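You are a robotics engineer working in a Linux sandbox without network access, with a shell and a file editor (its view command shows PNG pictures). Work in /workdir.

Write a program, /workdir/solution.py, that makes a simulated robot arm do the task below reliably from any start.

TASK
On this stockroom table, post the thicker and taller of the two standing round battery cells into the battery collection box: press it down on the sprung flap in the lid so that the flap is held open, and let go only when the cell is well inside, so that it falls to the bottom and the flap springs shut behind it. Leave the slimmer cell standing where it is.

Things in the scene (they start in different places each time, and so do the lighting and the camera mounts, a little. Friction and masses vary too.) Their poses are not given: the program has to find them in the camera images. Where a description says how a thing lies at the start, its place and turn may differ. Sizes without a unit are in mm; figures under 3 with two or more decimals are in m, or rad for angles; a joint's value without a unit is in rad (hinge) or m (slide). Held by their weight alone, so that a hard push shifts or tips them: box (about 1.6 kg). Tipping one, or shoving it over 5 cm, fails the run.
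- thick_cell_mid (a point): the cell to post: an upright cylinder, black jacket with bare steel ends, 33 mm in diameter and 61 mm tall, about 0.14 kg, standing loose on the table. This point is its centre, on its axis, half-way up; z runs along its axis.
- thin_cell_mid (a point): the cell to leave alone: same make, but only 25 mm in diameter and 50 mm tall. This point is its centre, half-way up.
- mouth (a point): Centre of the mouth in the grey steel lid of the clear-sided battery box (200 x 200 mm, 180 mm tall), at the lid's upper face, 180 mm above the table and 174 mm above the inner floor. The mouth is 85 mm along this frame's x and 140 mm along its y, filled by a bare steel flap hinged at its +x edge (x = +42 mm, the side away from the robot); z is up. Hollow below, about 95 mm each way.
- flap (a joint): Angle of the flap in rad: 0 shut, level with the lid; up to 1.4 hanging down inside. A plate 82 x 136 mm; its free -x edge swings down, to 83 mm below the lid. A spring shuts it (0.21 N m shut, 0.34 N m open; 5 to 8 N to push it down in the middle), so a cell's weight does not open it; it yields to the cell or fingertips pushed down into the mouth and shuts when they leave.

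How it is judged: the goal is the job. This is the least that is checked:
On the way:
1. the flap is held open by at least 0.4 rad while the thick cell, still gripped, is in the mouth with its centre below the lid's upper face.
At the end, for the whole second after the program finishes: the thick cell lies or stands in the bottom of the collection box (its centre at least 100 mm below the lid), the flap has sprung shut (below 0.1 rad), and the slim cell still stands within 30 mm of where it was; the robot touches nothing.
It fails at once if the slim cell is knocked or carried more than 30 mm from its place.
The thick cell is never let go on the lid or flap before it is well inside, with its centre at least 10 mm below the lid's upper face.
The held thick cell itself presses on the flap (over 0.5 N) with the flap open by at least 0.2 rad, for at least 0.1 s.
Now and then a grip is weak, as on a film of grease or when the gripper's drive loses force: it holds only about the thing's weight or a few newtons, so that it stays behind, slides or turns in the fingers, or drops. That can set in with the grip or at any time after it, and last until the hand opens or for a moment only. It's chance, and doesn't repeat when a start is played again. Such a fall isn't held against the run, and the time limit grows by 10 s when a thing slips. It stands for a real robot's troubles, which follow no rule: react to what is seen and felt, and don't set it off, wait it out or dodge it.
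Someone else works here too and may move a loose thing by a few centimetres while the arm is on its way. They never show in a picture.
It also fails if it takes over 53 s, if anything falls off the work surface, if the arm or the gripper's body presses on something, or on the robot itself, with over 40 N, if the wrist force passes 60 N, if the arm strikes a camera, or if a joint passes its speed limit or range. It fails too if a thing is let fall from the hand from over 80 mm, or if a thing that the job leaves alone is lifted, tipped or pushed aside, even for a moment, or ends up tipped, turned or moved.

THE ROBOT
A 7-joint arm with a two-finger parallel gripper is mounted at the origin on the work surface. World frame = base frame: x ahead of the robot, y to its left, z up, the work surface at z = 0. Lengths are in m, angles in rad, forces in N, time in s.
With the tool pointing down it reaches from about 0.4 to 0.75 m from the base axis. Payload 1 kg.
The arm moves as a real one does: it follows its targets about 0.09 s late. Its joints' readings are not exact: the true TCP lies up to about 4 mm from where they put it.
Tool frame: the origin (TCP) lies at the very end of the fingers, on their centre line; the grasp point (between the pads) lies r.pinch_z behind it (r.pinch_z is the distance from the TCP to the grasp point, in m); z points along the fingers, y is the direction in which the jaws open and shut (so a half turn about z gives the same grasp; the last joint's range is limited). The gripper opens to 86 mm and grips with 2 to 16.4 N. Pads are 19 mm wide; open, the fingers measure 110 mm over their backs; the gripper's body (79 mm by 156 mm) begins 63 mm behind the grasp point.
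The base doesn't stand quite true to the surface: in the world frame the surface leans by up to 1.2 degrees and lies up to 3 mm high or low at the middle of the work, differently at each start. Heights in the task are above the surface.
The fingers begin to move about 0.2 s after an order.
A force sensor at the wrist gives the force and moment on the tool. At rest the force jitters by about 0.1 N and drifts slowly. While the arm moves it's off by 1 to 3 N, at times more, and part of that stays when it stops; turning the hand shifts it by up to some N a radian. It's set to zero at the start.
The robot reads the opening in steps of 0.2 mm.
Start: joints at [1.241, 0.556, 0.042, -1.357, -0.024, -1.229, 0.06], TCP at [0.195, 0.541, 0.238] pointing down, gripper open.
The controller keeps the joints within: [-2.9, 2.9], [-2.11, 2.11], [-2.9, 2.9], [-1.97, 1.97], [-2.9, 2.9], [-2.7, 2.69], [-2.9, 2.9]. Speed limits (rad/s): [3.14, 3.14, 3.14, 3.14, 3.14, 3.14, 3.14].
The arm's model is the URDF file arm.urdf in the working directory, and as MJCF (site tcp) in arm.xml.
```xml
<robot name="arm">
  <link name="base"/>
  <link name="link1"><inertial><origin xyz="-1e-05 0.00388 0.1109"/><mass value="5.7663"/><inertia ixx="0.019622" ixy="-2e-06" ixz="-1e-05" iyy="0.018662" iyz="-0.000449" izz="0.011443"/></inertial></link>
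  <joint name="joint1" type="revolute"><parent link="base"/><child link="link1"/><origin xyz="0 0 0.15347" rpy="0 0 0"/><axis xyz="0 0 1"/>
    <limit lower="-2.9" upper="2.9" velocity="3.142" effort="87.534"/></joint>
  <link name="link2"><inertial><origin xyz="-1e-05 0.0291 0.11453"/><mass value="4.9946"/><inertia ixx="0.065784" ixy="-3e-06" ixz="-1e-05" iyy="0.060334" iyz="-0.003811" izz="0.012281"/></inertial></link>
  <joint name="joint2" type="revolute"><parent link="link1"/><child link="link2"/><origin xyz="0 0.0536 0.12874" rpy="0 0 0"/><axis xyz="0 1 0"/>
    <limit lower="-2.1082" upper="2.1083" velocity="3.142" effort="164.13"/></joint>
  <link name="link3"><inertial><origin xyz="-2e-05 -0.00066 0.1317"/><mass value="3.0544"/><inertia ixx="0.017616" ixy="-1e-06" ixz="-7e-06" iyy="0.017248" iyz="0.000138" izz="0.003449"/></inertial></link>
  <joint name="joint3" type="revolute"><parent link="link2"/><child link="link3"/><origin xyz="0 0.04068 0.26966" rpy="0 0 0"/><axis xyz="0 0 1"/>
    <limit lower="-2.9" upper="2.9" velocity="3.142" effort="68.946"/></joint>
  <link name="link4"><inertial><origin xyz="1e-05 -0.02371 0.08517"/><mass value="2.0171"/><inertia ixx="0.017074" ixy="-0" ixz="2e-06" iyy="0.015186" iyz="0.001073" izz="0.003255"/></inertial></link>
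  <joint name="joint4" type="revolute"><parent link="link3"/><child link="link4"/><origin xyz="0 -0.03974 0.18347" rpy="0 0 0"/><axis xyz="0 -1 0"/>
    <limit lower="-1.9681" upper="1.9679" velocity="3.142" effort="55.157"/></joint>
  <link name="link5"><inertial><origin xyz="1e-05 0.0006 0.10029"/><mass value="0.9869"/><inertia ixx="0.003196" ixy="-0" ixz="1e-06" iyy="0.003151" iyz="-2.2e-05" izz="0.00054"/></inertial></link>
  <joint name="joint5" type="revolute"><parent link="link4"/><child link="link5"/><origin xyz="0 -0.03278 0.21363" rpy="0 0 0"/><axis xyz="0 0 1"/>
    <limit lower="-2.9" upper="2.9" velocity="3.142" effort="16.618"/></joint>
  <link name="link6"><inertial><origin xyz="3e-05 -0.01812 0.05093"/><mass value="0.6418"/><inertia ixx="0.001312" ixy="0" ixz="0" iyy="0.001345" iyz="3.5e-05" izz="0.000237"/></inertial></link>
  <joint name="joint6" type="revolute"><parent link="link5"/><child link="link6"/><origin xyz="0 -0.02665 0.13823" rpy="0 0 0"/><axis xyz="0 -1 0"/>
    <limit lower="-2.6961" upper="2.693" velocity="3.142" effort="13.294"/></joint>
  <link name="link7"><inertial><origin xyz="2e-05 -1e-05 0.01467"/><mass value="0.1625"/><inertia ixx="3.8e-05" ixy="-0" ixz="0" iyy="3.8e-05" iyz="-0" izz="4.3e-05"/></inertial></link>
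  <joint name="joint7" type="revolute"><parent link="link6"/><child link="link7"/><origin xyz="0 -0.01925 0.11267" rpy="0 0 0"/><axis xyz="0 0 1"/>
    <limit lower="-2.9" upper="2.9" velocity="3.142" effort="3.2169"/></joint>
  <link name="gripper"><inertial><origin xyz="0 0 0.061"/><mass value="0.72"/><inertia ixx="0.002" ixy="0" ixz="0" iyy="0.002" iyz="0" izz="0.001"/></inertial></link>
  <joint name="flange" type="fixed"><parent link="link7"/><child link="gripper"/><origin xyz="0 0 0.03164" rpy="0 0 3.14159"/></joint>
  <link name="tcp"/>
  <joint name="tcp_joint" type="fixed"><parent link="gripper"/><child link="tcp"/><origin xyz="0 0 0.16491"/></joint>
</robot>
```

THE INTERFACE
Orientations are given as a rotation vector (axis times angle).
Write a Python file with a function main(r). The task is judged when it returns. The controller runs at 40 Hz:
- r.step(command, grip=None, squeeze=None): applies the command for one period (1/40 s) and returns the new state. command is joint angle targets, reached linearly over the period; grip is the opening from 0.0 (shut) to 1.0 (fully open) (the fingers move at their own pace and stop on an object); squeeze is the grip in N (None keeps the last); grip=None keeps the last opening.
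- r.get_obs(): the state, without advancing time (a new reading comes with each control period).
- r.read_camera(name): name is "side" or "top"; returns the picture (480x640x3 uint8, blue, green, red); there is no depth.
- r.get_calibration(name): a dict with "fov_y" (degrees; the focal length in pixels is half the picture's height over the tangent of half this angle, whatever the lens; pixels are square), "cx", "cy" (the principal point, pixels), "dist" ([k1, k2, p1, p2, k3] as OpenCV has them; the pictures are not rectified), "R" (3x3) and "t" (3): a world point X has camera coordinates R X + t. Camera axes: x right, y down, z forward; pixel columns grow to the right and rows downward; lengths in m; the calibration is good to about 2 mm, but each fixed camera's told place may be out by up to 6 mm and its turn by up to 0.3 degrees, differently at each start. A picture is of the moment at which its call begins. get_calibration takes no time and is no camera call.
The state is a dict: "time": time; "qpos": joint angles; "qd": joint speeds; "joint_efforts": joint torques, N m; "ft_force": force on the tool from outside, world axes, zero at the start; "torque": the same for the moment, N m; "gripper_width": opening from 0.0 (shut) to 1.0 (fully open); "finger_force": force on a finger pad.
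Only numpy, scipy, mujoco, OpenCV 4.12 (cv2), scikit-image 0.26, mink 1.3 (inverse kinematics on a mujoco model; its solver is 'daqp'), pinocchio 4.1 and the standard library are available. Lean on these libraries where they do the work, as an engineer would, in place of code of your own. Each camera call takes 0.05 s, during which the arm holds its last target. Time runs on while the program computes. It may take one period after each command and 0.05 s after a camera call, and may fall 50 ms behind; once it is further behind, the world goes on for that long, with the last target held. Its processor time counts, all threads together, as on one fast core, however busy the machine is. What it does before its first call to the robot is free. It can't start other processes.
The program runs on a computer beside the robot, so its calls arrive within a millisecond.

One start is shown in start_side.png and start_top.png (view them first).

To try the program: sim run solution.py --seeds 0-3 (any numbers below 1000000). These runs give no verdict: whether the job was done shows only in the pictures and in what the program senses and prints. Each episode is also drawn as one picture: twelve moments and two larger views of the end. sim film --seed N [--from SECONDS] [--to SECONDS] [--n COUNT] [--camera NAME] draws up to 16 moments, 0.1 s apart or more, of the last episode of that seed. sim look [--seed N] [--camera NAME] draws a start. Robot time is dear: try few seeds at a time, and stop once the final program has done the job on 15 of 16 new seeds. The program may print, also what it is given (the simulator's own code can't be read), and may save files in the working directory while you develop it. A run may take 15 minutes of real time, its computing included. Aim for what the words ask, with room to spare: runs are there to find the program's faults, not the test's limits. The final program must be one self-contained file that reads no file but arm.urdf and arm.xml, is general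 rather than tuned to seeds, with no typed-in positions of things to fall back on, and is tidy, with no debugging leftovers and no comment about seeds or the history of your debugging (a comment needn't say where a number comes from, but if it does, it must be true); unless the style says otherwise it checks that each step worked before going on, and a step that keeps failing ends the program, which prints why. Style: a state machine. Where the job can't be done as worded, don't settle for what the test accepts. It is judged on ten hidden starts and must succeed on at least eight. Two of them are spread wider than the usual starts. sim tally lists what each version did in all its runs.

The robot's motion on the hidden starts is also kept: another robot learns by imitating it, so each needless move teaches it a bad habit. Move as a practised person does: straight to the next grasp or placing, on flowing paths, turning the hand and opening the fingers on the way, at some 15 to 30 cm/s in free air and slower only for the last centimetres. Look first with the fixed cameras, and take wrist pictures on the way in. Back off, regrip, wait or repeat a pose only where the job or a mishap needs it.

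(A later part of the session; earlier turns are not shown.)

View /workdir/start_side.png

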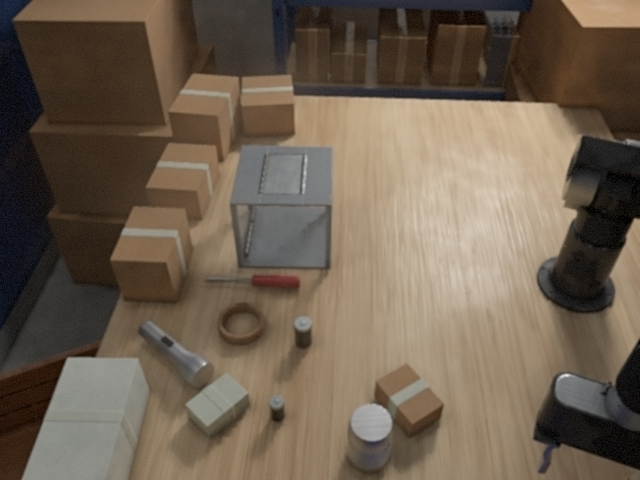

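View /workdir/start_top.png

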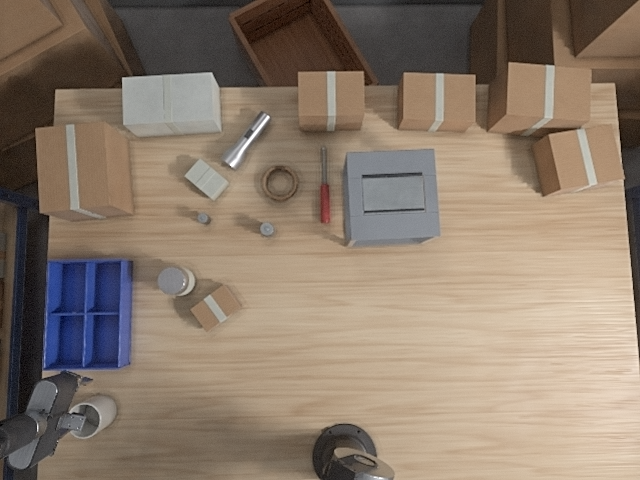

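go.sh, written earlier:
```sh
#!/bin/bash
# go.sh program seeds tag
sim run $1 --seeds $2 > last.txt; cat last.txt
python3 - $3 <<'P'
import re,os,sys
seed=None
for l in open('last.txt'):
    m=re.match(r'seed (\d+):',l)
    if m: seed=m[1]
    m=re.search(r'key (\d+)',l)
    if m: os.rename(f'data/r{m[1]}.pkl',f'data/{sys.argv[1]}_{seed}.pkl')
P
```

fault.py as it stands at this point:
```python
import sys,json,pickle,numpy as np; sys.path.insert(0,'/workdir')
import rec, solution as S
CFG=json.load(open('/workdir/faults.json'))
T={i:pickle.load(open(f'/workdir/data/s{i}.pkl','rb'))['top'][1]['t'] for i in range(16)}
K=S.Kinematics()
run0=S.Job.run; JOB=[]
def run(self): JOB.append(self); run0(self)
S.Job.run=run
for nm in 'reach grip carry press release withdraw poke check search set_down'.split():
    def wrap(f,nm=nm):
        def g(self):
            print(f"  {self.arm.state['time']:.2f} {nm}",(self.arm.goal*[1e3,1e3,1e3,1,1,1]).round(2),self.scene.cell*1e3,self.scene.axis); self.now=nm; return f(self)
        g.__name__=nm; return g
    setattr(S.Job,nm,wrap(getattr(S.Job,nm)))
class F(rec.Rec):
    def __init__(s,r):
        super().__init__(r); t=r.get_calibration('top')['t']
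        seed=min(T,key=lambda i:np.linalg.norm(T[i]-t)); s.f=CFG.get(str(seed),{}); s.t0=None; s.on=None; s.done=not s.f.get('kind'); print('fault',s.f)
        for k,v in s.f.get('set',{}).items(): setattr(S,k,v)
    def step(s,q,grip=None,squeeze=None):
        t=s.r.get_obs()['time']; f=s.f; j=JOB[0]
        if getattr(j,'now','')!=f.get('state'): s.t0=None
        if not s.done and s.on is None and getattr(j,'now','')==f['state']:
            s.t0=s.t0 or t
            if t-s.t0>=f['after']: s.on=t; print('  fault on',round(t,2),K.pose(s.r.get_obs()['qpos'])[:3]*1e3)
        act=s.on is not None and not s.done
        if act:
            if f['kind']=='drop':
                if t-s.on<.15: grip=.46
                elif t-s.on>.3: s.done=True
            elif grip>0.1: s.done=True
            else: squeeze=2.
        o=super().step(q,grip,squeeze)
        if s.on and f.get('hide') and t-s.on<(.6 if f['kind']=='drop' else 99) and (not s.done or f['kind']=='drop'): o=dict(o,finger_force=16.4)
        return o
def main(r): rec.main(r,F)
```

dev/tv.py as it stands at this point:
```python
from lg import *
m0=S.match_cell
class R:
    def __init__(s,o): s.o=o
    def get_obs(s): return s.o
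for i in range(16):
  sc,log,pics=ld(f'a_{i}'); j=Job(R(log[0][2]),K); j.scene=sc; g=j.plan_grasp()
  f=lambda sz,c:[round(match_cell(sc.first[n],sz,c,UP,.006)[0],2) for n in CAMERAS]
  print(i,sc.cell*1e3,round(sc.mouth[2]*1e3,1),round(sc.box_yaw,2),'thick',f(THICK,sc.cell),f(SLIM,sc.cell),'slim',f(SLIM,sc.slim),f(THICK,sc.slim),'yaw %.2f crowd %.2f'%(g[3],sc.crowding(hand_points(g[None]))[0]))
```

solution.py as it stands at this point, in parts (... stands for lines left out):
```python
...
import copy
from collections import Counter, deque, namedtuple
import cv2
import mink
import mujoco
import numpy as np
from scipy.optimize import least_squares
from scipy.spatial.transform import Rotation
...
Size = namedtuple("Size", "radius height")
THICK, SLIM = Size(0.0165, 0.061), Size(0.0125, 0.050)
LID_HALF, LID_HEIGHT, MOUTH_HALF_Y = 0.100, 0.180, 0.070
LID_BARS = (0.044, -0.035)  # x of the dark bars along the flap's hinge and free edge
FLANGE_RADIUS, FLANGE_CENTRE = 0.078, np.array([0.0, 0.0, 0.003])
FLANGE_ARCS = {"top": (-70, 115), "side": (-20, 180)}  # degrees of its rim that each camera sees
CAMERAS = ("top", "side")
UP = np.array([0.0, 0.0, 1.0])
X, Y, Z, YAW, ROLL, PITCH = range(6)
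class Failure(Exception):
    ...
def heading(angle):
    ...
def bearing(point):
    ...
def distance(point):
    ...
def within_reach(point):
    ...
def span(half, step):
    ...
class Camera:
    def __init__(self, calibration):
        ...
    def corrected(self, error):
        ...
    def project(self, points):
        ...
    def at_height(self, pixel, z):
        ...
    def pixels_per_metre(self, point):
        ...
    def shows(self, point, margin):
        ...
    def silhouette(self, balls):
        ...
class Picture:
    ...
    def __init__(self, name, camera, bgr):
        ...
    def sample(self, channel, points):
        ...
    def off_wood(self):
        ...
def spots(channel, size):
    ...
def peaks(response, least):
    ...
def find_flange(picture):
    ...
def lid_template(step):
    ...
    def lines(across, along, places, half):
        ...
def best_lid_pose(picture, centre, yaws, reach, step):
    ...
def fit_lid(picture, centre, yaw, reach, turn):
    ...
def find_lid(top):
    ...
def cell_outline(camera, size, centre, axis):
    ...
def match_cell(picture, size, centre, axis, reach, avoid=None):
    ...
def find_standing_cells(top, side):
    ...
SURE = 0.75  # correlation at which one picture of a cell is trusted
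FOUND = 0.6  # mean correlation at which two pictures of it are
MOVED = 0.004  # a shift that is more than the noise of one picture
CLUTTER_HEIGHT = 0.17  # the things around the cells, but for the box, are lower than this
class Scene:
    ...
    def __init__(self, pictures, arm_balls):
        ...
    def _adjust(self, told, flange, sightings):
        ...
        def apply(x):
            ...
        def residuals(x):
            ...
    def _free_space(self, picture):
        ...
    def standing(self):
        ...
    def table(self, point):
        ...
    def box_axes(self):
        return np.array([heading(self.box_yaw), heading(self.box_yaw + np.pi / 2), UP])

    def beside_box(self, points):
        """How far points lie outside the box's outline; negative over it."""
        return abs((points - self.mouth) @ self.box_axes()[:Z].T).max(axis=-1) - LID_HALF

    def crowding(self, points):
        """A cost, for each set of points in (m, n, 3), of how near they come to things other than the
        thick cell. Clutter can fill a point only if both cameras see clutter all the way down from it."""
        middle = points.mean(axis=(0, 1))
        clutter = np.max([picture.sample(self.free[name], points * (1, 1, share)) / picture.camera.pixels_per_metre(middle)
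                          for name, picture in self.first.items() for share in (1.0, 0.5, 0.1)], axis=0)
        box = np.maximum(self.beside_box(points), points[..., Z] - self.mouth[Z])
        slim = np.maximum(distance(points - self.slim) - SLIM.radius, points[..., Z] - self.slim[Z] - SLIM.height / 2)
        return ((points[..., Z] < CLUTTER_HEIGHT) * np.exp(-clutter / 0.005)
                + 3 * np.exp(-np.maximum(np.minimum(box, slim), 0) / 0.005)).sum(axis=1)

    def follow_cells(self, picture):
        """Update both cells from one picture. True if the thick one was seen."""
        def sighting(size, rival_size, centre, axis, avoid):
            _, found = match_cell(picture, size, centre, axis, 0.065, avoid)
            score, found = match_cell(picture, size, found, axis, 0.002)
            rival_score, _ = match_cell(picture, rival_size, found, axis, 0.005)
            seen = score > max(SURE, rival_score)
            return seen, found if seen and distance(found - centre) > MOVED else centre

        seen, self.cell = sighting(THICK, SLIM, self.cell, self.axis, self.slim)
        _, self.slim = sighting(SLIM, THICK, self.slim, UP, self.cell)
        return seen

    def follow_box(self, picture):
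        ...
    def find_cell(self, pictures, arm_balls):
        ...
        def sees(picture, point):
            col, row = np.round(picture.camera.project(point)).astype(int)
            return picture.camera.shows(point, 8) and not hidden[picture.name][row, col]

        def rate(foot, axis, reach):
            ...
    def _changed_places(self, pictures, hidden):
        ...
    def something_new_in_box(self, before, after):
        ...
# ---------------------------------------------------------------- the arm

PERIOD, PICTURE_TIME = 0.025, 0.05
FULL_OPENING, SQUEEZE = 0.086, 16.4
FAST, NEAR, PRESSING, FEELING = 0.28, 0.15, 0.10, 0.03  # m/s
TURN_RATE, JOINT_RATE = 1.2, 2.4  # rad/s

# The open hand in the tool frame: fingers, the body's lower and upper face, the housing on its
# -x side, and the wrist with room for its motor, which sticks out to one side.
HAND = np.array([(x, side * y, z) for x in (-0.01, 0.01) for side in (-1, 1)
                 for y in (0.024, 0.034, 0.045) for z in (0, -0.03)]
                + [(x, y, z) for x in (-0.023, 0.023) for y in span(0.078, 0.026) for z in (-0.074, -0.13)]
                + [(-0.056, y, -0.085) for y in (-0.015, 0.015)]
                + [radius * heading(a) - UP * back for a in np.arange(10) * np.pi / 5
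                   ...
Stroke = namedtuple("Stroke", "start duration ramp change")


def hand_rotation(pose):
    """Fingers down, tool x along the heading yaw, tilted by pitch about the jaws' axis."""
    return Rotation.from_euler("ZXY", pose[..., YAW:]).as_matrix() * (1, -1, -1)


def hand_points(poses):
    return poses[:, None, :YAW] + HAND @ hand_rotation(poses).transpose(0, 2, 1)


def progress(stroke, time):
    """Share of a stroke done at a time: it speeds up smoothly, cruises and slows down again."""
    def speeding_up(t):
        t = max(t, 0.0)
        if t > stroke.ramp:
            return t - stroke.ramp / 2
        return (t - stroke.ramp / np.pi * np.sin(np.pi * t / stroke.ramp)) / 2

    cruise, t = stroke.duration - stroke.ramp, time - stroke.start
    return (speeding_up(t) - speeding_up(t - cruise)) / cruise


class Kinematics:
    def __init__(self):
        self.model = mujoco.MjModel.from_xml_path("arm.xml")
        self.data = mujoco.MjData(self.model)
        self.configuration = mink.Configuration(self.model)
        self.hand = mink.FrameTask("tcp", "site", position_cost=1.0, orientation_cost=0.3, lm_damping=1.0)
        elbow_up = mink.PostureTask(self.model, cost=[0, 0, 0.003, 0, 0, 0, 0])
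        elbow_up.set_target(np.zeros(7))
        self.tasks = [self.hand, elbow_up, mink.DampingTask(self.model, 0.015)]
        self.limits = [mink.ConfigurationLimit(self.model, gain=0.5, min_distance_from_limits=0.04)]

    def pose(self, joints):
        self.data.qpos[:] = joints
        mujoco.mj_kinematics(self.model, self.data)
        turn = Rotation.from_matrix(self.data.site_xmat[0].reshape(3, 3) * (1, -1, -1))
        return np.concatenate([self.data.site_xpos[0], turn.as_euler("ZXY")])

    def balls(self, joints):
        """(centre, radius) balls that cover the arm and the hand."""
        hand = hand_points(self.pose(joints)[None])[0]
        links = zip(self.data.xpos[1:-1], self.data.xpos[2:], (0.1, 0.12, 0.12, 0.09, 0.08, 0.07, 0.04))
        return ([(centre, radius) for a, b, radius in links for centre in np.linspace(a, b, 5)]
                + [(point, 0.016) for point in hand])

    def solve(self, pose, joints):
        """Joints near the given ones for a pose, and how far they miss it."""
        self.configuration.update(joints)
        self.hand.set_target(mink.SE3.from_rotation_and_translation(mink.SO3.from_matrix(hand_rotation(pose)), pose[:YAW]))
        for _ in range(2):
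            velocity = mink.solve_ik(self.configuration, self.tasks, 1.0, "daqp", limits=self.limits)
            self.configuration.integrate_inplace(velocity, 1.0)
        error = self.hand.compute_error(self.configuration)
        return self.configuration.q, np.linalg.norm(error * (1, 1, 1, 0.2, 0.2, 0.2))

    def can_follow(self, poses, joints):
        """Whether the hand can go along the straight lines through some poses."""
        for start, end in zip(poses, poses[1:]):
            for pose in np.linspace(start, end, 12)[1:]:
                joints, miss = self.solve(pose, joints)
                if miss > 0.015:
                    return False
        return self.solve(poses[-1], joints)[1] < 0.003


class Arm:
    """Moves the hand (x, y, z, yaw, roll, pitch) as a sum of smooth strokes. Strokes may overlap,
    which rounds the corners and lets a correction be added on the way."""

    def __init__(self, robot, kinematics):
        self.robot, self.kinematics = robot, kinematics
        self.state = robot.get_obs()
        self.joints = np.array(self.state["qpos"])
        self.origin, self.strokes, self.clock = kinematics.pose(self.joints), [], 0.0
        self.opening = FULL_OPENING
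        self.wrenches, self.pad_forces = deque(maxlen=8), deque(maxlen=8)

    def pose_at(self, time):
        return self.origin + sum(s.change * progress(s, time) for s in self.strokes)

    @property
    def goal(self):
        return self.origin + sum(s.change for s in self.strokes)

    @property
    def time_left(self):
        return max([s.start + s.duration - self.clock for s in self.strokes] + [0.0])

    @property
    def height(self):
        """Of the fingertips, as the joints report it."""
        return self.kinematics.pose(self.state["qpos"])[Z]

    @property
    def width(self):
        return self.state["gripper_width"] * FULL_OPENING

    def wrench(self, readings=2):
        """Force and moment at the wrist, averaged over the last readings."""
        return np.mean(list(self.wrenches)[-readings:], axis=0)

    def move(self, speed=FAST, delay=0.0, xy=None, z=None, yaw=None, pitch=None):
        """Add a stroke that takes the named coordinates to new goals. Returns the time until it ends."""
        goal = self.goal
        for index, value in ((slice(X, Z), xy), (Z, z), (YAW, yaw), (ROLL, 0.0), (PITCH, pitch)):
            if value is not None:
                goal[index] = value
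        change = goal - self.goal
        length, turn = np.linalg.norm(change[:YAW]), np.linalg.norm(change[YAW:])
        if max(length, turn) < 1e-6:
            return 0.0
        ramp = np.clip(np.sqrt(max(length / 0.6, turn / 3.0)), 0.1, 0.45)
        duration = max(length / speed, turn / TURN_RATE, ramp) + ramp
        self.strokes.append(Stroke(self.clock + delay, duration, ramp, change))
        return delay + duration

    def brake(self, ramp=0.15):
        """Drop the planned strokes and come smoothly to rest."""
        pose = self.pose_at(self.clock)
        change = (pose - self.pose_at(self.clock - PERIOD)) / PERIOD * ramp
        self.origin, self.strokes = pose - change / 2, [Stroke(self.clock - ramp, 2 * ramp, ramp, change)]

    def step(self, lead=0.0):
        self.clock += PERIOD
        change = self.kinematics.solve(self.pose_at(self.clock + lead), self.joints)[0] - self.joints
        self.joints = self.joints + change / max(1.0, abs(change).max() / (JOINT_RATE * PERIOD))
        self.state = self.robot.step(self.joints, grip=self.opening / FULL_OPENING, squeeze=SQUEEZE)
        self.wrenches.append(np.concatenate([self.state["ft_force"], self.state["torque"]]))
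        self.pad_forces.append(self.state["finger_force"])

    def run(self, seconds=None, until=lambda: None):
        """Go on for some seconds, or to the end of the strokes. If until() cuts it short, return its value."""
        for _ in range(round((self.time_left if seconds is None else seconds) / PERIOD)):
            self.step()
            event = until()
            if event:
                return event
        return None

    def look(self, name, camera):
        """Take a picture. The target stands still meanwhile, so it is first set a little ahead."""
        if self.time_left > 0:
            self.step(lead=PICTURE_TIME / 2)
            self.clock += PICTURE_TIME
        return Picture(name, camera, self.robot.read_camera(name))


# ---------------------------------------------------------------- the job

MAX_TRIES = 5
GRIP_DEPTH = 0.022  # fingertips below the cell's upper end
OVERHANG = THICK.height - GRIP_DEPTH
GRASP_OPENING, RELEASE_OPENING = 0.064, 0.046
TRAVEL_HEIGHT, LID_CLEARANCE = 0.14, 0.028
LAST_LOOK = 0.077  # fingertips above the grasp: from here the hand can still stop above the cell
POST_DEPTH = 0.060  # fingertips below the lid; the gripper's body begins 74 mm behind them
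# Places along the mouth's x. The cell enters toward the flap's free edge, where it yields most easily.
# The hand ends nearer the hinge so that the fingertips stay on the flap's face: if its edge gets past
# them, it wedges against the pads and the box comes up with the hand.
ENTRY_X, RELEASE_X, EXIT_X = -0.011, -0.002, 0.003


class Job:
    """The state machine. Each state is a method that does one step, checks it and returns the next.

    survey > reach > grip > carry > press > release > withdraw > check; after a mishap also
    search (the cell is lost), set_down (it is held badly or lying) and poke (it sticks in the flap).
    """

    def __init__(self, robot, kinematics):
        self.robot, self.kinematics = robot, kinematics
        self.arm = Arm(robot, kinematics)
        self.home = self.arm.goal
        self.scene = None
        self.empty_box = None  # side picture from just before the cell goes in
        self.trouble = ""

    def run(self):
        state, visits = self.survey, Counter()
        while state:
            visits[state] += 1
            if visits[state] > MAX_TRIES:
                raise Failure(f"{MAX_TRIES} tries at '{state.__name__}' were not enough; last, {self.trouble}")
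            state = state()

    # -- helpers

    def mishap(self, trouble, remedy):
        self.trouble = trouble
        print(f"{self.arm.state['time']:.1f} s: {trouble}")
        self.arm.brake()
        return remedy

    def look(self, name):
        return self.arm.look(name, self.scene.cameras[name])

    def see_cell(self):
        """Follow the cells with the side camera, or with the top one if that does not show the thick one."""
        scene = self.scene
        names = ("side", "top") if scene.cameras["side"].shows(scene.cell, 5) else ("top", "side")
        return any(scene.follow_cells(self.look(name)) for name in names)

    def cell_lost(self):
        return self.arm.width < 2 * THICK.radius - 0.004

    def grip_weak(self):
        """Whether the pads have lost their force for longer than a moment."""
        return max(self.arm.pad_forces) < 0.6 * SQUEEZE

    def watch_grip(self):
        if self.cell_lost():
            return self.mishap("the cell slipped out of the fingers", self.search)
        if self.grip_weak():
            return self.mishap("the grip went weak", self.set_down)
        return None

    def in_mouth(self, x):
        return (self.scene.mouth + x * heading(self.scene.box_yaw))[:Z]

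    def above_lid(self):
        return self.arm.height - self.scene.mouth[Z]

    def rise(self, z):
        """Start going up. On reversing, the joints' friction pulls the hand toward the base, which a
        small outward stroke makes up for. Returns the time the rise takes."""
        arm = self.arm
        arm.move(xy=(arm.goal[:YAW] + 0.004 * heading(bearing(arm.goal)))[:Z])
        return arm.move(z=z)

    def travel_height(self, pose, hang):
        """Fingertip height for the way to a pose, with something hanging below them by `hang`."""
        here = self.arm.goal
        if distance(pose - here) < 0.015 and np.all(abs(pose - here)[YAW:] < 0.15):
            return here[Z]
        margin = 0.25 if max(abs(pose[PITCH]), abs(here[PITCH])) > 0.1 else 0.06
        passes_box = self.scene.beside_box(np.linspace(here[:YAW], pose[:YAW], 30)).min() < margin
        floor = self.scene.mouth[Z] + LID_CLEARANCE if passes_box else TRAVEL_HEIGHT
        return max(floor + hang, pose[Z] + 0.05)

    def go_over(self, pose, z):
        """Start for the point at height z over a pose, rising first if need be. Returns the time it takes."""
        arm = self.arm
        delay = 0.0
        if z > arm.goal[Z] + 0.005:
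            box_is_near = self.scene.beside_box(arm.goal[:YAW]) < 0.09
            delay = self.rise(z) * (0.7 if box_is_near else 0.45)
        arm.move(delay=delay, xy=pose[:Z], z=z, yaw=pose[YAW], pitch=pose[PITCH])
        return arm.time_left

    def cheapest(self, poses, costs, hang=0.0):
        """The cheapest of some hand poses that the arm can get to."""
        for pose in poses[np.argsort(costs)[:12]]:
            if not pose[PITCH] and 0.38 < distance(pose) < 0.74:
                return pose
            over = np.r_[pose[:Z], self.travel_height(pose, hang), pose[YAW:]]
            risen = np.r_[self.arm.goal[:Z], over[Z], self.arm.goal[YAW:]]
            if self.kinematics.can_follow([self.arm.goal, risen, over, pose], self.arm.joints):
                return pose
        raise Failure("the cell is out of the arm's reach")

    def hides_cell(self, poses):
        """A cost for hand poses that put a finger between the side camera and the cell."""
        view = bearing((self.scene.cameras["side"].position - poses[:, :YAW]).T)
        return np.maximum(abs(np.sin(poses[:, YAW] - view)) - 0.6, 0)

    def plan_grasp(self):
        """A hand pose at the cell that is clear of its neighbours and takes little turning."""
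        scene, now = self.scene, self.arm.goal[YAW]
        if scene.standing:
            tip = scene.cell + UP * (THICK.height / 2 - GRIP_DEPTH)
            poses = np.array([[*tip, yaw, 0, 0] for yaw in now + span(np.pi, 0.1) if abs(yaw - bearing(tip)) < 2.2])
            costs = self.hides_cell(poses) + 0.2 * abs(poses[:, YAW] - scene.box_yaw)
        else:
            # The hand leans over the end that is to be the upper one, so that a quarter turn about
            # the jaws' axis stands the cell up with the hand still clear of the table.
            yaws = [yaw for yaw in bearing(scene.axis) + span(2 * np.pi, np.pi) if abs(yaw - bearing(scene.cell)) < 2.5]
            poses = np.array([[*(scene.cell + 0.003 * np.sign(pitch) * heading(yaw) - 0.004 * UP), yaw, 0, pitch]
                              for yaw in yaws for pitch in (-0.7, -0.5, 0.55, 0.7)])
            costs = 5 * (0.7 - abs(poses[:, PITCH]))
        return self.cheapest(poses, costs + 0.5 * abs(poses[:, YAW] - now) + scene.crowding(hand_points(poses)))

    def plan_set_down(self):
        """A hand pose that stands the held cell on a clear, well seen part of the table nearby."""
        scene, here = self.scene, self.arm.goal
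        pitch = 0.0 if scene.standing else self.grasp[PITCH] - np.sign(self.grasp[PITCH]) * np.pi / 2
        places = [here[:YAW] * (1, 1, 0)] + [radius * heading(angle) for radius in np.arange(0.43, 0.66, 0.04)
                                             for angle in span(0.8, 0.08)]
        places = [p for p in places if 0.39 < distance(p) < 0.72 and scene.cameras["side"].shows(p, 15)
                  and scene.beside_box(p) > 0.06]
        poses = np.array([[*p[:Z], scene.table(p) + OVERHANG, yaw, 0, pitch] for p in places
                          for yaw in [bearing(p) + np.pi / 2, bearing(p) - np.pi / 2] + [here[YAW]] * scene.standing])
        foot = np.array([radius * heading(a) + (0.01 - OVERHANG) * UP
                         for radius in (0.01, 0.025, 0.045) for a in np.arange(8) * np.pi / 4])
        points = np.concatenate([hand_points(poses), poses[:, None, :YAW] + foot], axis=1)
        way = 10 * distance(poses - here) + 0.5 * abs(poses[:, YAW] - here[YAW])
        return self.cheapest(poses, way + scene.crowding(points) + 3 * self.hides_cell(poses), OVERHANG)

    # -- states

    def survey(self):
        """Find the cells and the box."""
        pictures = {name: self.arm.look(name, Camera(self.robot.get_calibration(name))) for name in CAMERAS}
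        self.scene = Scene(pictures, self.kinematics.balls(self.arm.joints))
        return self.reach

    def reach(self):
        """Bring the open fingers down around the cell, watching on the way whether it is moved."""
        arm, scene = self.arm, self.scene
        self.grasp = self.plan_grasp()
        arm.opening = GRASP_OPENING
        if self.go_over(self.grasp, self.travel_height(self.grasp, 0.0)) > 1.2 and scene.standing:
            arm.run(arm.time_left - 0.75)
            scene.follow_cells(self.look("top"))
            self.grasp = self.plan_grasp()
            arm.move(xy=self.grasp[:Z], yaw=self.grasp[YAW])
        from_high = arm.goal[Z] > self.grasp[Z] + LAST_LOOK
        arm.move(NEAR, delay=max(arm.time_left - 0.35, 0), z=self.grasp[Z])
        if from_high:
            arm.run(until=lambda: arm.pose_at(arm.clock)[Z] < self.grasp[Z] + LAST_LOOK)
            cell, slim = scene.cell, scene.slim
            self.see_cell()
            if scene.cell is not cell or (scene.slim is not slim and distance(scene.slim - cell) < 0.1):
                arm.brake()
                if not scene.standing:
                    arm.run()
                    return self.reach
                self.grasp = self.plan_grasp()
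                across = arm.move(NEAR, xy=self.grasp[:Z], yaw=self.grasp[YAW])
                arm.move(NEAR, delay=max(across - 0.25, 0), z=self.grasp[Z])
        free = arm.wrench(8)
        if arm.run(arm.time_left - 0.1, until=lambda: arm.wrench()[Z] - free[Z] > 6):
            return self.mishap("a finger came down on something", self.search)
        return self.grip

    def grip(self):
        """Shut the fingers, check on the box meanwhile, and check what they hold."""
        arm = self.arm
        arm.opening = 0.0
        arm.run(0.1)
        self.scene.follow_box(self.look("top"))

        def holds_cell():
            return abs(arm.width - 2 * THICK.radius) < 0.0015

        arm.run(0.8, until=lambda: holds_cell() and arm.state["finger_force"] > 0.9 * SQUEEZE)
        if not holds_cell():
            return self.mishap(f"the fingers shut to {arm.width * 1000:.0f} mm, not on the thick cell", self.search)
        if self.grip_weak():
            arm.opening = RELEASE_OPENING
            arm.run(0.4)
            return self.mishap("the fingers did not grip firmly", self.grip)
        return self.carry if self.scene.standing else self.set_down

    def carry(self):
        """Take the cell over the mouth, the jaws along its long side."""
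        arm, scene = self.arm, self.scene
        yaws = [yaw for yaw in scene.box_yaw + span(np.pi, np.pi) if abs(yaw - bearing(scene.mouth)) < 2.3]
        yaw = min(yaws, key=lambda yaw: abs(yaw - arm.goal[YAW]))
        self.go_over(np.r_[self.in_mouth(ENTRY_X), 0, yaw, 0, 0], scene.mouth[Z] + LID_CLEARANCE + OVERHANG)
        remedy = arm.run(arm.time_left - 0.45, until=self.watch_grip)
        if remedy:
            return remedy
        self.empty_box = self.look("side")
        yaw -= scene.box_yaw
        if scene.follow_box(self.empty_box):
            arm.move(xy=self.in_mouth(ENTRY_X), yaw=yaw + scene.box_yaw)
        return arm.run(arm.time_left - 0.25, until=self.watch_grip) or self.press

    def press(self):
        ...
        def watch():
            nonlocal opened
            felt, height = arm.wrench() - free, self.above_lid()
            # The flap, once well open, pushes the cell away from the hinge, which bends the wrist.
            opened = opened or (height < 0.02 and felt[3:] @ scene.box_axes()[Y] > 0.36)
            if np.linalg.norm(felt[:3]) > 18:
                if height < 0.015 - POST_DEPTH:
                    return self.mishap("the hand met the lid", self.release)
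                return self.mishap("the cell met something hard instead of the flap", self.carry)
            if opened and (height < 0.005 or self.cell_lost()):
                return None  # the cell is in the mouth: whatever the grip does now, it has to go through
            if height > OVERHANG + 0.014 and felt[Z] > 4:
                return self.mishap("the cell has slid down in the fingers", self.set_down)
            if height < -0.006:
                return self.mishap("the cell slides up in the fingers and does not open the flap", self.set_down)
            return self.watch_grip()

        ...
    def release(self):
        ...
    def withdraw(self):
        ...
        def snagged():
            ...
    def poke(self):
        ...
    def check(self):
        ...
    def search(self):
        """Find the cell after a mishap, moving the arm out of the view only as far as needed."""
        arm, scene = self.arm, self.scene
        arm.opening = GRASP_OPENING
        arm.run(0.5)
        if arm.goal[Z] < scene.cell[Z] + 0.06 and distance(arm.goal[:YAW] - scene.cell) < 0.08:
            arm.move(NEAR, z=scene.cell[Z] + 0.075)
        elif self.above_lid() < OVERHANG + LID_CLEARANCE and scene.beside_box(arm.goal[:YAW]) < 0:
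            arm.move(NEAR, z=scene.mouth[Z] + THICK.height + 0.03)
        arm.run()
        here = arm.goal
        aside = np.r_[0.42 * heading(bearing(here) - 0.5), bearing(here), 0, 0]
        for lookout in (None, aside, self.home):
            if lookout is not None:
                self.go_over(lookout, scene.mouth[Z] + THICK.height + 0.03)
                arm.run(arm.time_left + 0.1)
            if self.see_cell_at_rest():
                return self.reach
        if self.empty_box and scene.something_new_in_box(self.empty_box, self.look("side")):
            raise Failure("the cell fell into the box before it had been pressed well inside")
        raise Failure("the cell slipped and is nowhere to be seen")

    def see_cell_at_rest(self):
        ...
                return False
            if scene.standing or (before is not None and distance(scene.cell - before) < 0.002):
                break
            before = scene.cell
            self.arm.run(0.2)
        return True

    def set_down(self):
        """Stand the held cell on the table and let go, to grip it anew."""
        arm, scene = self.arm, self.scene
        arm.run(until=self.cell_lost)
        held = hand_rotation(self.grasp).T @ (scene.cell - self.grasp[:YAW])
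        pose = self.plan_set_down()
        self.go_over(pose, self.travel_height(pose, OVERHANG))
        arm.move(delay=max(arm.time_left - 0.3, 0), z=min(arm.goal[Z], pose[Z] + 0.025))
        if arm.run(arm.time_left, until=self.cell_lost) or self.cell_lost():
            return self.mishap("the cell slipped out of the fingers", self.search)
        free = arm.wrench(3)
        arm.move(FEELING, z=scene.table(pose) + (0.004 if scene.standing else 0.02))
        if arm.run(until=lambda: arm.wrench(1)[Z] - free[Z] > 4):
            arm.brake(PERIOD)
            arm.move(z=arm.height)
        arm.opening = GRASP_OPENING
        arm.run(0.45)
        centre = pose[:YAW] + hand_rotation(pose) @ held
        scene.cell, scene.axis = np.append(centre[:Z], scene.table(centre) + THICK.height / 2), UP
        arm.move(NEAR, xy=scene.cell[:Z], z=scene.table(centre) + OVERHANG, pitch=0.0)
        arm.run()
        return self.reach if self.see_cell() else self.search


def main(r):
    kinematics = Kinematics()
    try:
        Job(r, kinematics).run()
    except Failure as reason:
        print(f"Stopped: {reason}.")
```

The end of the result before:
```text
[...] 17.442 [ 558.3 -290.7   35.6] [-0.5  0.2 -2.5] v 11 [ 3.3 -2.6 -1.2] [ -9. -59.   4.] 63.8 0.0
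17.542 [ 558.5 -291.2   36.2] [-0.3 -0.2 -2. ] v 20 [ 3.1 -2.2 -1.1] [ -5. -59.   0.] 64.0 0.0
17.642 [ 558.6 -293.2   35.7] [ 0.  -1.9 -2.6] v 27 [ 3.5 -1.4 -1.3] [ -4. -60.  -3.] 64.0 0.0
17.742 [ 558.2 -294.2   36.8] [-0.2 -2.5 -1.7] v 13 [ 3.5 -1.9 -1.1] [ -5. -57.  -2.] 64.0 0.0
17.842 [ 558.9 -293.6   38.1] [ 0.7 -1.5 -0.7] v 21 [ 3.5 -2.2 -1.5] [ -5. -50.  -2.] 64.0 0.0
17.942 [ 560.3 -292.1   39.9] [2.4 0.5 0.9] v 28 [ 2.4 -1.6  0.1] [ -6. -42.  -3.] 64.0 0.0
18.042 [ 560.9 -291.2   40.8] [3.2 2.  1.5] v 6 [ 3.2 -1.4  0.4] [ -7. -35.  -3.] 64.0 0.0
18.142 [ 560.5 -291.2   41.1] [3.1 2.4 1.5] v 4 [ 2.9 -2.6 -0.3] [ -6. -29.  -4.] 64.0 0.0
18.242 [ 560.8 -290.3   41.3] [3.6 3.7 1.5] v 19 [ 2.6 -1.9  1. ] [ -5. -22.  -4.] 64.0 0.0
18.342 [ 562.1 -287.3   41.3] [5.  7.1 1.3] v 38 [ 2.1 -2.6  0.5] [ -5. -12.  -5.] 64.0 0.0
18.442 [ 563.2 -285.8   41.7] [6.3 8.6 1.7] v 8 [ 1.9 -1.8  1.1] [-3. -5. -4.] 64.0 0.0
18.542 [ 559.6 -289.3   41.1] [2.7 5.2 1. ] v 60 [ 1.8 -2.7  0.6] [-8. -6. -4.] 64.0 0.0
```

```bash
cd /workdir; python3 - <<'E'
s=open('solution.py').read()
def rep(a,b):
    global s
    assert s.count(a)==1,a
    s=s.replace(a,b)
def between(a,b,new):
    global s
    i=s.index(a); j=s.index(b,i); s=s[:i]+new+s[j:]

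between("    def crowding(self","    def follow_cells",'''    def behind_box(self, camera, point, height=LID_HEIGHT):
        """Whether the line from a point on the table to a camera meets the box at a height."""
        ray = camera.position - point
        return bool(point[Z] < height and self.beside_box(point + ray * (height - point[Z]) / ray[Z]) < 0.005)

    def crowding(self, points):
        """A cost, for each set of points in (m, n, 3), of how near they come to things other than the
        thick cell; infinite if they touch the box or the slim cell. Other clutter can fill a point only
        if both cameras see clutter all the way down from it."""
        middle = points.mean(axis=(0, 1))
        clutter = np.max([picture.sample(self.free[name], points * (1, 1, share)) / picture.camera.pixels_per_metre(middle)
                          for name, picture in self.first.items() for share in (1.0, 0.5, 0.1)], axis=0)
        box = np.maximum(self.beside_box(points), points[..., Z] - self.mouth[Z])
        slim = np.maximum(distance(points - self.slim) - SLIM.radius, points[..., Z] - self.slim[Z] - SLIM.height / 2)
        solid = np.minimum(box, slim)
        costs = (points[..., Z] < CLUTTER_HEIGHT) * np.exp(-clutter / 0.005) + 3 * np.exp(-abs(solid) / 0.005)
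        return np.where(solid.min(axis=1) > 0.001, costs.sum(axis=1), np.inf)

''')
rep('''            return picture.camera.shows(point, 8) and not hidden[picture.name][row, col]
''','''            return (picture.camera.shows(point, 8) and not hidden[picture.name][row, col]
                    and not self.behind_box(picture.camera, point, self.mouth[Z]))
''')
rep("def behind_box(self, camera, point, height=LID_HEIGHT):","def behind_box(self, camera, point, height):")
between("# The open hand in the tool frame","Stroke = ",'''# Points on the hand in the tool frame, with a little to spare: the body's lower and upper face, the
# housing on its -x side, and the wrist with room for its motor, which sticks out to one side.
BODY = np.array([(x, y, z) for x in (-0.026, 0.026) for y in span(0.081, 0.027) for z in (-0.074, -0.13)]
                + [(-0.06, y, -0.085) for y in (-0.015, 0.015)]
                + [radius * heading(a) - UP * back for a in np.arange(10) * np.pi / 5
                   for radius, back in ((0.045, 0.2), (0.06, 0.31), (0.12, 0.31))])

''')
between("def hand_points","def progress",'''def hand_points(poses, opening):
    """Points on the hand at each of some poses, including where the fingers pass as they start to shut."""
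    fingers = [(x, side * (opening / 2 + y), z) for x in (-0.01, 0.01) for side in (-1, 1)
               for y in (-0.008, 0.002, 0.013) for z in (0, -0.03)]
    return poses[:, None, :YAW] + np.vstack([fingers, BODY]) @ hand_rotation(poses).transpose(0, 2, 1)


''')
rep("hand_points(self.pose(joints)[None])[0]","hand_points(self.pose(joints)[None], FULL_OPENING)[0]")
rep('''    def step(self, lead=0.0):''','''    def halt(self):
        """Stop at once where the hand is now, on meeting something."""
        pose = self.kinematics.pose(self.state["qpos"])
        self.origin, self.strokes = np.r_[pose[:YAW], self.pose_at(self.clock)[YAW:]], []

    def step(self, lead=0.0):''')
rep('''ENTRY_X, RELEASE_X, EXIT_X = -0.011, -0.002, 0.003
''','''ENTRY_X, RELEASE_X, EXIT_X = -0.011, -0.002, 0.003

Grasp = namedtuple("Grasp", "pose width opening")  # width: of the cell between the pads


def across(pose):
    return Grasp(pose, 2 * THICK.radius, GRASP_OPENING)


def by_ends(pose):
    return Grasp(pose, THICK.height, FULL_OPENING)
''')
rep("        self.scene = None\n","        self.scene = None\n        self.grasp = None\n")
rep("return self.arm.width < 2 * THICK.radius - 0.004","return self.arm.width < self.grasp.width - 0.004")
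between("    def cheapest(self","    # -- states",'''    def cheapest(self, poses, costs, hang=0.0):
        """Index of the cheapest of some hand poses that the arm can get to."""
        arm = self.arm
        for index in np.argsort(costs)[:20]:
            pose = poses[index]
            if np.isinf(costs[index]):
                break
            if not pose[PITCH] and 0.38 < distance(pose) < 0.74:
                return index
            over = np.r_[pose[:Z], self.travel_height(pose, hang), pose[YAW:]]
            risen = np.r_[arm.goal[:Z], over[Z], arm.goal[YAW:]]
            if self.kinematics.can_follow([arm.goal, risen, over, pose], arm.joints):
                return index
        raise Failure("the hand cannot get at the cell without striking something")

    def hides_cell(self, poses):
        """A cost for hand poses that put a finger, or the housing, between the side camera and the cell."""
        angle = poses[:, YAW] - bearing((self.scene.cameras["side"].position - poses[:, :YAW]).T)
        return np.maximum(abs(np.sin(angle)) - 0.6, 0) + 0.2 * (np.cos(angle) < 0)

    def plan_grasp(self):
        """A grasp that is clear of the cell's neighbours and takes little turning."""
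        scene, now = self.scene, self.arm.goal[YAW]

        def usable(yaws):
            return [yaw for yaw in yaws if abs(yaw - bearing(scene.cell)) < 2.4]

        if scene.standing:
            tip = scene.cell + UP * (THICK.height / 2 - GRIP_DEPTH)
            poses = np.array([[*tip, yaw, 0, 0] for yaw in usable(now + span(np.pi, 0.1))])
            grasps = [across(pose) for pose in poses]
            costs = self.hides_cell(poses) + 0.2 * abs(poses[:, YAW] - scene.box_yaw)
        else:
            def leaning(yaws, pitches):
                return [np.r_[scene.cell + 0.003 * np.sign(pitch) * heading(yaw) - 0.004 * UP, yaw, 0, pitch]
                        for yaw in usable(yaws) for pitch in pitches]

            # The hand leans over the end that is to be the upper one, so that a quarter turn about the
            # jaws' axis stands the cell up with the hand still clear of the table. A cell that lies
            # against something can only be taken by its ends, and has to be laid down in the open first.
            yaws = bearing(scene.axis) + span(2 * np.pi, np.pi)
            grasps = ([across(pose) for pose in leaning(yaws, (-0.7, -0.5, 0.55, 0.7))]
                      + [by_ends(pose) for pose in leaning(yaws + np.pi / 2, (-0.5, 0.0, 0.5))])
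            poses = np.array([grasp.pose for grasp in grasps])
            costs = np.array([8.0 if g.width == THICK.height else 5 * (0.7 - abs(g.pose[PITCH])) for g in grasps])
        crowding = scene.crowding(np.concatenate([hand_points(g.pose[None], g.opening) for g in grasps]))
        return grasps[self.cheapest(poses, costs + crowding + 0.5 * abs(poses[:, YAW] - now))]

    def plan_set_down(self, pitch, height, yaws):
        """A hand pose, at a height over a clear and well seen part of the table nearby, with one of
        the yaws that yaws(place) gives."""
        scene, here, side = self.scene, self.arm.goal, self.scene.cameras["side"]
        places = [here[:YAW] * (1, 1, 0)] + [radius * heading(angle) for radius in np.arange(0.42, 0.67, 0.04)
                                             for angle in span(0.8, 0.08)]
        places = [p for p in places if 0.39 < distance(p) < 0.72 and side.shows(p, 15)
                  and scene.beside_box(p) > (0.06 if height > THICK.radius else 0.11)]
        poses = np.array([[*p[:Z], scene.table(p) + height, yaw, 0, pitch] for p in places for yaw in yaws(p)])
        foot = np.array([radius * heading(a) + (0.01 - height) * UP
                         for radius in (0.01, 0.03, 0.05) for a in np.arange(8) * np.pi / 4])
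        points = np.concatenate([hand_points(poses, self.grasp.opening), poses[:, None, :YAW] + foot], axis=1)
        unseen = np.array([any(scene.behind_box(side, pose[:YAW], z) for z in (0.1, LID_HEIGHT)) for pose in poses])
        way = 10 * distance(poses - here) + 0.5 * abs(poses[:, YAW] - here[YAW])
        return poses[self.cheapest(poses, way + scene.crowding(points) + 2 * self.hides_cell(poses) + 3 * unseen, OVERHANG)]

    def lower_onto_table(self, pose, lowest):
        """Carry the cell to a pose and feel for the table, down to the lowest fingertip height, then
        let go. False if the cell is lost on the way."""
        arm = self.arm
        self.go_over(pose, self.travel_height(pose, OVERHANG))
        arm.move(delay=max(arm.time_left - 0.3, 0), z=min(arm.goal[Z], pose[Z] + 0.02))
        if self.cell_lost() or arm.run(until=self.cell_lost):
            return False
        free = arm.wrench(3)
        arm.move(FEELING, z=self.scene.table(pose) + lowest)
        if arm.run(until=lambda: arm.wrench(1)[Z] - free[Z] > 4):
            arm.halt()
        arm.opening = self.grasp.opening
        arm.run(0.45)
        return True

''')
between("    def reach(self)","    def carry(self)",'''    def reach(self):
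        """Bring the open fingers down around the cell, watching on the way whether it is moved."""
        arm, scene = self.arm, self.scene
        self.grasp = self.plan_grasp()
        arm.opening = self.grasp.opening
        if self.go_over(self.grasp.pose, self.travel_height(self.grasp.pose, 0.0)) > 1.2 and scene.standing:
            arm.run(arm.time_left - 0.75)
            scene.follow_cells(self.look("top"))
            self.grasp = self.plan_grasp()
            arm.move(xy=self.grasp.pose[:Z], yaw=self.grasp.pose[YAW])
        arm.run(arm.time_left - 0.35)
        free, last_look = arm.wrench(8), self.grasp.pose[Z] + LAST_LOOK
        from_high = arm.goal[Z] > last_look
        arm.move(NEAR if scene.standing else PRESSING, z=self.grasp.pose[Z])

        def bumped():
            return arm.wrench(1)[Z] - free[Z] > 7

        if from_high and not arm.run(until=lambda: bumped() or arm.pose_at(arm.clock)[Z] < last_look) is None and not bumped():
            cell, slim = scene.cell, scene.slim
            self.see_cell()
            if scene.cell is not cell or (scene.slim is not slim and distance(scene.slim - cell) < 0.1):
                arm.brake()
                if not scene.standing:
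                    arm.run()
                    return self.reach
                self.grasp = self.plan_grasp()
                over = arm.move(NEAR, xy=self.grasp.pose[:Z], yaw=self.grasp.pose[YAW])
                arm.move(NEAR, delay=max(over - 0.25, 0), z=self.grasp.pose[Z])
        if bumped() or arm.run(arm.time_left - 0.1, until=bumped):
            arm.halt()
            return self.mishap("the hand came down on something", self.search)
        return self.grip

    def grip(self):
        """Shut the fingers, check on the box meanwhile, and check what they hold."""
        arm, width = self.arm, self.grasp.width
        arm.opening = 0.0
        arm.run(0.1)
        self.scene.follow_box(self.look("top"))

        def holds_cell():
            return abs(arm.width / width - 1) < 0.05

        arm.run(0.8, until=lambda: holds_cell() and arm.state["finger_force"] > 0.9 * SQUEEZE)
        if not holds_cell():
            return self.mishap(f"the fingers shut to {arm.width * 1000:.0f} mm, not on the thick cell", self.search)
        if self.grip_weak():
            arm.opening = self.grasp.opening
            arm.run(0.4)
            return self.mishap("the fingers did not grip firmly", self.grip)
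        if self.scene.standing:
            return self.carry
        return self.lay_down if width == THICK.height else self.set_down

''')
rep('''        if from_high and not arm.run(until=lambda: bumped() or arm.pose_at(arm.clock)[Z] < last_look) is None and not bumped():
''','''        if from_high:
            arm.run(until=lambda: bumped() or arm.pose_at(arm.clock)[Z] < last_look)
        if from_high and not bumped():
''')
rep('''            if np.linalg.norm(felt[:3]) > 18:
''','''            if np.linalg.norm(felt[:3]) > 18:
                arm.halt()
''')
rep('''+ 22):
            arm.brake()''','''+ 22):
            arm.halt()''')
rep('''        arm.opening = GRASP_OPENING
        arm.run(0.5)
        if arm.goal[Z] < scene.cell[Z] + 0.06 and distance(arm.goal[:YAW] - scene.cell) < 0.08:
            arm.move(NEAR, z=scene.cell[Z] + 0.075)
        elif self.above_lid() < OVERHANG + LID_CLEARANCE and scene.beside_box(arm.goal[:YAW]) < 0:
            arm.move(NEAR, z=scene.mouth[Z] + THICK.height + 0.03)
        arm.run()
''','''        arm.opening = self.grasp.opening
        arm.run(0.4)
        below = scene.mouth[Z] if scene.beside_box(arm.goal[:YAW]) < 0 else scene.table(arm.goal)
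        if arm.goal[Z] < below + THICK.height + 0.03:
            arm.move(NEAR, z=below + THICK.height + 0.04)
        arm.run(arm.time_left + 0.1)
''')
between("    def set_down(self)","def main",'''    def set_down(self):
        """Stand the held cell on the table, let go and bring the hand upright around it, to grip it anew."""
        arm, scene, held_at = self.arm, self.scene, self.grasp.pose
        arm.run(until=self.cell_lost)
        held = hand_rotation(held_at).T @ (scene.cell - held_at[:YAW])
        pitch = 0.0 if scene.standing else held_at[PITCH] - np.sign(held_at[PITCH]) * np.pi / 2
        keep = [arm.goal[YAW]] if scene.standing else []
        pose = self.plan_set_down(pitch, OVERHANG, lambda p: keep + [bearing(p) + np.pi / 2, bearing(p) - np.pi / 2])
        if not self.lower_onto_table(pose, 0.004 if scene.standing else 0.02):
            return self.mishap("the cell slipped out of the fingers", self.search)
        place = (pose[:YAW] + hand_rotation(pose) @ held)[:Z]
        scene.cell = cell = np.append(place, scene.table(place) + THICK.height / 2)
        scene.axis = UP
        arm.move(NEAR, xy=place, z=scene.table(place) + OVERHANG, pitch=0.0)
        arm.run(arm.time_left + 0.15)
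        self.grasp = across(arm.goal)
        scene.follow_cells(self.look("side"))
        return self.grip if scene.cell is cell else self.reach

    def lay_down(self):
        """Lay the cell, held by its ends, in the open and across the arm, where it is easy to stand up."""
        self.arm.run()
        pose = self.plan_set_down(0.0, THICK.radius - 0.004, lambda p: [bearing(p)])
        if not self.lower_onto_table(pose, 0.003):
            return self.mishap("the cell slipped out of the fingers", self.search)
        self.scene.cell = pose[:YAW]
        return self.search


''')
rep("search (the cell is lost), set_down (it is held badly or lying) and poke (it sticks in the flap).",
    "search (the cell is lost), set_down (it is held badly or has fallen over), lay_down (it lies\n    against something) and poke (something sticks in the flap).")
open('solution.py','w').write(s)
s=open('fault.py').read()
s=s.replace("search set_down'","search set_down lay_down'")
open('fault.py','w').write(s)
E
sed -i 's/(g\[3\],sc.crowding(hand_points(g\[None\]))\[0\])/(g.pose[3],sc.crowding(hand_points(g.pose[None],.064))[0])/; s/g=j.plan_grasp()/t=time.process_time(); g=j.plan_grasp(); print(round((time.process_time()-t)*1e3),end=" ms ")/; 1a import time' dev/tv.py; python3 dev/tv.py | sed 's/thick.*yaw/yaw/'
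cat > faults.json <<'E'
{"5":{"kind":"drop","state":"carry","after":1.0,"hide":1},
 "6":{"kind":"weak","state":"carry","after":1.0},
 "7":{"kind":"drop","state":"carry","after":1.2,"hide":1},
 "8":{"kind":"drop","state":"press","after":0.75,"hide":1}}
E
./go.sh fault.py 5-8 e | grep -v drawn; sim tally | tail -2; ls -t pics | head -4
```

```text
5 ms 0 [560.8 428.5  32.7] 176.3 -0.44 yaw 1.22 crowd 0.04
5 ms 1 [553.4 178.4  26.6] 177.2 0.4 yaw 1.02 crowd 0.03
5 ms 2 [528.9 412.6  31.9] 177.5 -0.37 yaw 1.22 crowd 0.02
5 ms 3 [464.5 287.7  30.9] 185.6 -0.19 yaw 1.22 crowd 0.29
8 ms 4 [443.6 201.6  27.1] 179.0 -0.01 yaw 1.22 crowd 0.01
5 ms 5 [421.2 198.6  29.5] 175.3 -0.2 yaw 1.22 crowd 0.00
5 ms 6 [605.5 110.1  28.9] 179.4 -0.12 yaw 1.42 crowd 0.31
6 ms 7 [499.  250.3  30.4] 180.7 -0.25 yaw 1.22 crowd 0.01
5 ms 8 [552.3 215.6  29.3] 179.9 0.26 yaw 1.23 crowd 0.47
5 ms 9 [399.  268.8  25.3] 176.2 0.25 yaw 0.72 crowd 0.06
5 ms 10 [467.4 278.9  27.8] 175.8 -0.32 yaw 0.93 crowd 0.02
7 ms 11 [369.2 252.7  29.2] 182.2 -0.41 yaw 1.22 crowd 0.00
5 ms 12 [502.2 355.2  27.8] 182.7 -0.29 yaw 1.22 crowd 0.00
5 ms 13 [551.7 238.7  29.1] 178.3 -0.22 yaw 1.23 crowd 0.00
5 ms 14 [419.2 118.2  29.8] 184.6 -0.31 yaw 1.22 crowd 0.00
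5 ms 15 [436.7 108.9  29.3] 174.5 -0.41 yaw 1.22 crowd 0.00
seed 5: ran (39.19 s, 1.42 s of it while the program computed)
  peaks (forces smoothed over 0.04 s; joint_speed as a share of its limit): {'wrist_N': 9.25, 'joint_speed': 0.71}
  printed:
    fault {'kind': 'drop', 'state': 'carry', 'after': 1.0, 'hide': 1}
      0.00 reach [194.2 541.2 238.2   1.2   0.    0. ] [421.2 198.5  29.9] [0. 0. 1.]
      2.70 grip [421.2 198.5  38.4   1.2   0.    0. ] [421.2 198.5  29.9] [0. 0. 1.]
      3.12 carry [421.2 198.5  38.4   1.2   0.    0. ] [421.2 198.5  29.9] [0. 0. 1.]
      fault on 4.12 [435.6 159.9 220.6]
    4.6 s: the cell slipped out of the fingers
      4.58 search [489.   -4.5 242.7   0.3  -0.   -0. ] [421.2 198.5  29.9] [0. 0. 1.]
      7.48 reach [ 366.7 -204.8  266.7   -0.     0.     0. ] [529.7  16.5  13.7] [-0.9  0.4  0. ]
      11.38 grip [530.9  19.3   9.7   1.2   0.    0.5] [529.7  16.5  13.7] [-0.9  0.4  0. ]
      11.78 lay_down [530.9  19.3   9.7   1.2   0.    0.5] [529.7  16.5  13.7] [-0.9  0.4  0. ]
      16.12 search [486.  118.8  14.    0.2  -0.    0. ] [485.7 118.9  10.9] [-0.9  0.4  0. ]
      20.33 reach [ 405.9 -108.1  266.7    0.2    0.     0. ] [480.4 117.4  14.9] [-0.2  1.   0. ]
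      24.52 grip [479.7 120.4  10.9   1.8   0.    0.7] [480.4 117.4  14.9] [-0.2  1.   0. ]
      24.94 set_down [479.7 120.4  10.9   1.8   0.    0.7] [480.4 117.4  14.9] [-0.2  1.   0. ]
      32.47 reach [478.8 124.2  37.5  -1.3   0.    0. ] [474.9 125.4  29. ] [0. 0. 1.]
      32.62 grip [474.9 125.4  37.5  -1.3   0.    0. ] [474.9 125.4  29. ] [0. 0. 1.]
      33.04 carry [474.9 125.4  37.5  -1.3   0.    0. ] [474.9 125.4  29. ] [0. 0. 1.]
      34.72 press [ 523.7 -115.4  242.7   -0.2    0.     0. ] [474.9 125.4  29. ] [0. 0. 1.]
      36.34 release [ 532.5 -117.1  115.7   -0.2    0.     0. ] [474.9 125.4  29. ] [0. 0. 1.]
      36.72 withdraw [ 532.5 -117.1  115.7   -0.2    0.     0. ] [474.9 125.4  29. ] [0. 0. 1.]
      37.84 check [ 537.5 -118.1  210.7   -0.2    0.     0. ] [474.9 125.4  29. ] [0. 0. 1.]
    Done: the cell is in the box and the flap has shut.
    key 19611844
seed 6: ran (17.46 s, 0.23 s of it while the program computed)
  peaks (forces smoothed over 0.04 s; joint_speed as a share of its limit): {'wrist_N': 7.62, 'joint_speed': 0.27}
  printed:
    fault {'kind': 'weak', 'state': 'carry', 'after': 1.0}
      0.00 reach [193.9 541.3 238.2   1.2   0.    0. ] [605.5 110.1  28.9] [0. 0. 1.]
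      3.46 grip [605.5 110.1  37.4   1.4   0.    0. ] [605.5 110.1  28.9] [0. 0. 1.]
      3.88 carry [605.5 110.1  37.4   1.4   0.    0. ] [605.5 110.1  28.9] [0. 0. 1.]
      fault on 4.88 [609.3  83.9 220.8]
    5.1 s: the grip went weak
      5.08 set_down [615.3   4.9 246.4   0.8  -0.   -0. ] [605.5 110.1  28.9] [0. 0. 1.]
      8.53 grip [533.1  86.   37.4   0.8   0.    0. ] [533.1  86.   28.9] [0. 0. 1.]
      9.01 carry [533.1  86.   37.4   0.8   0.    0. ] [533.1  86.   28.9] [0. 0. 1.]
    9.4 s: the grip went weak
      9.38 set_down [537.   86.7  98.9   0.8  -0.   -0. ] [533.1  86.   28.9] [0. 0. 1.]
    9.4 s: the cell slipped out of the fingers
      9.43 search [537.   86.7 107.7   0.8  -0.   -0. ] [533.1  86.   28.9] [0. 0. 1.]
      9.93 reach [537.   86.7 107.7   0.8  -0.   -0. ] [529.2  88.2  28.8] [0. 0. 1.]
      10.88 grip [529.2  88.2  37.3   0.9   0.    0. ] [529.2  88.2  28.8] [0. 0. 1.]
      11.31 carry [529.2  88.2  37.3   0.9   0.    0. ] [529.2  88.2  28.8] [0. 0. 1.]
      12.98 press [ 624.1 -155.3  246.4   -0.1    0.     0. ] [529.2  88.2  28.8] [0. 0. 1.]
      14.61 release [ 633.  -156.4  119.4   -0.1    0.     0. ] [529.2  88.2  28.8] [0. 0. 1.]
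      14.98 withdraw [ 633.  -156.4  119.4   -0.1    0.     0. ] [529.2  88.2  28.8] [0. 0. 1.]
      16.11 check [ 638.  -157.   214.4   -0.1    0.     0. ] [529.2  88.2  28.8] [0. 0. 1.]
    Done: the cell is in the box and the flap has shut.
    key 19591919
seed 7: ran (9.15 s, 0.35 s of it while the program computed)
  peaks (forces smoothed over 0.04 s; joint_speed as a share of its limit): {'wrist_N': 2.4, 'joint_speed': 0.21}
  printed:
    fault {'kind': 'drop', 'state': 'carry', 'after': 1.2, 'hide': 1}
      0.00 reach [193.9 540.2 231.5   1.2   0.    0. ] [499.  250.3  30.4] [0. 0. 1.]
      2.84 grip [499.  250.3  38.9   1.2   0.    0. ] [499.  250.3  30.4] [0. 0. 1.]
      3.27 carry [499.  250.3  38.9   1.2   0.    0. ] [499.  250.3  30.4] [0. 0. 1.]
      fault on 4.47 [514.7 157.  244.1]
    4.9 s: the cell slipped out of the fingers
      4.94 search [540.6 -21.6 247.7   0.1  -0.   -0. ] [499.  250.3  30.4] [0. 0. 1.]
      7.62 reach [ 360.2 -215.9  271.7   -0.     0.     0. ] [525.6  40.9  30.9] [0. 0. 1.]
    Stopped: the hand cannot get at the cell without striking something.
    key 19571074
seed 8: ran (10.67 s, 0.2 s of it while the program computed)
  peaks (forces smoothed over 0.04 s; joint_speed as a share of its limit): {'wrist_N': 10.71, 'joint_speed': 0.31}; upsets: ['thick_cell was moved 16 mm at 1.9 s']
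  printed:
    fault {'kind': 'drop', 'state': 'press', 'after': 0.75, 'hide': 1}
      0.00 reach [192.4 537.  228.8   1.2   0.    0. ] [552.3 215.6  29.3] [0. 0. 1.]
      3.65 grip [561.3 229.5  37.8   1.7   0.    0. ] [561.3 229.5  29.3] [0. 0. 1.]
      4.08 carry [561.3 229.5  37.8   1.7   0.    0. ] [561.3 229.5  29.3] [0. 0. 1.]
      6.08 press [ 631.7 -114.1  246.9    0.3    0.     0. ] [561.3 229.5  29.3] [0. 0. 1.]
      fault on 6.83 [ 633.4 -114.3  206.6]
      7.70 release [ 640.4 -111.7  119.9    0.3    0.     0. ] [561.3 229.5  29.3] [0. 0. 1.]
      8.10 withdraw [ 640.4 -111.7  119.9    0.3    0.     0. ] [561.3 229.5  29.3] [0. 0. 1.]
      9.22 check [ 645.2 -110.4  214.9    0.3    0.     0. ] [561.3 229.5  29.3] [0. 0. 1.]
    Done: the cell is in the box and the flap has shut.
    key 19572592
4 run
version 6, fault.py: 4 runs, on seeds 5-8; peak wrist force 11 N, highest fall 169 mm, largest shift of a thing to be left alone 0 mm
The program as it stands hasn't run.
film_49_8.png
film_49_7.png
film_49_6.png
film_49_5.png
```

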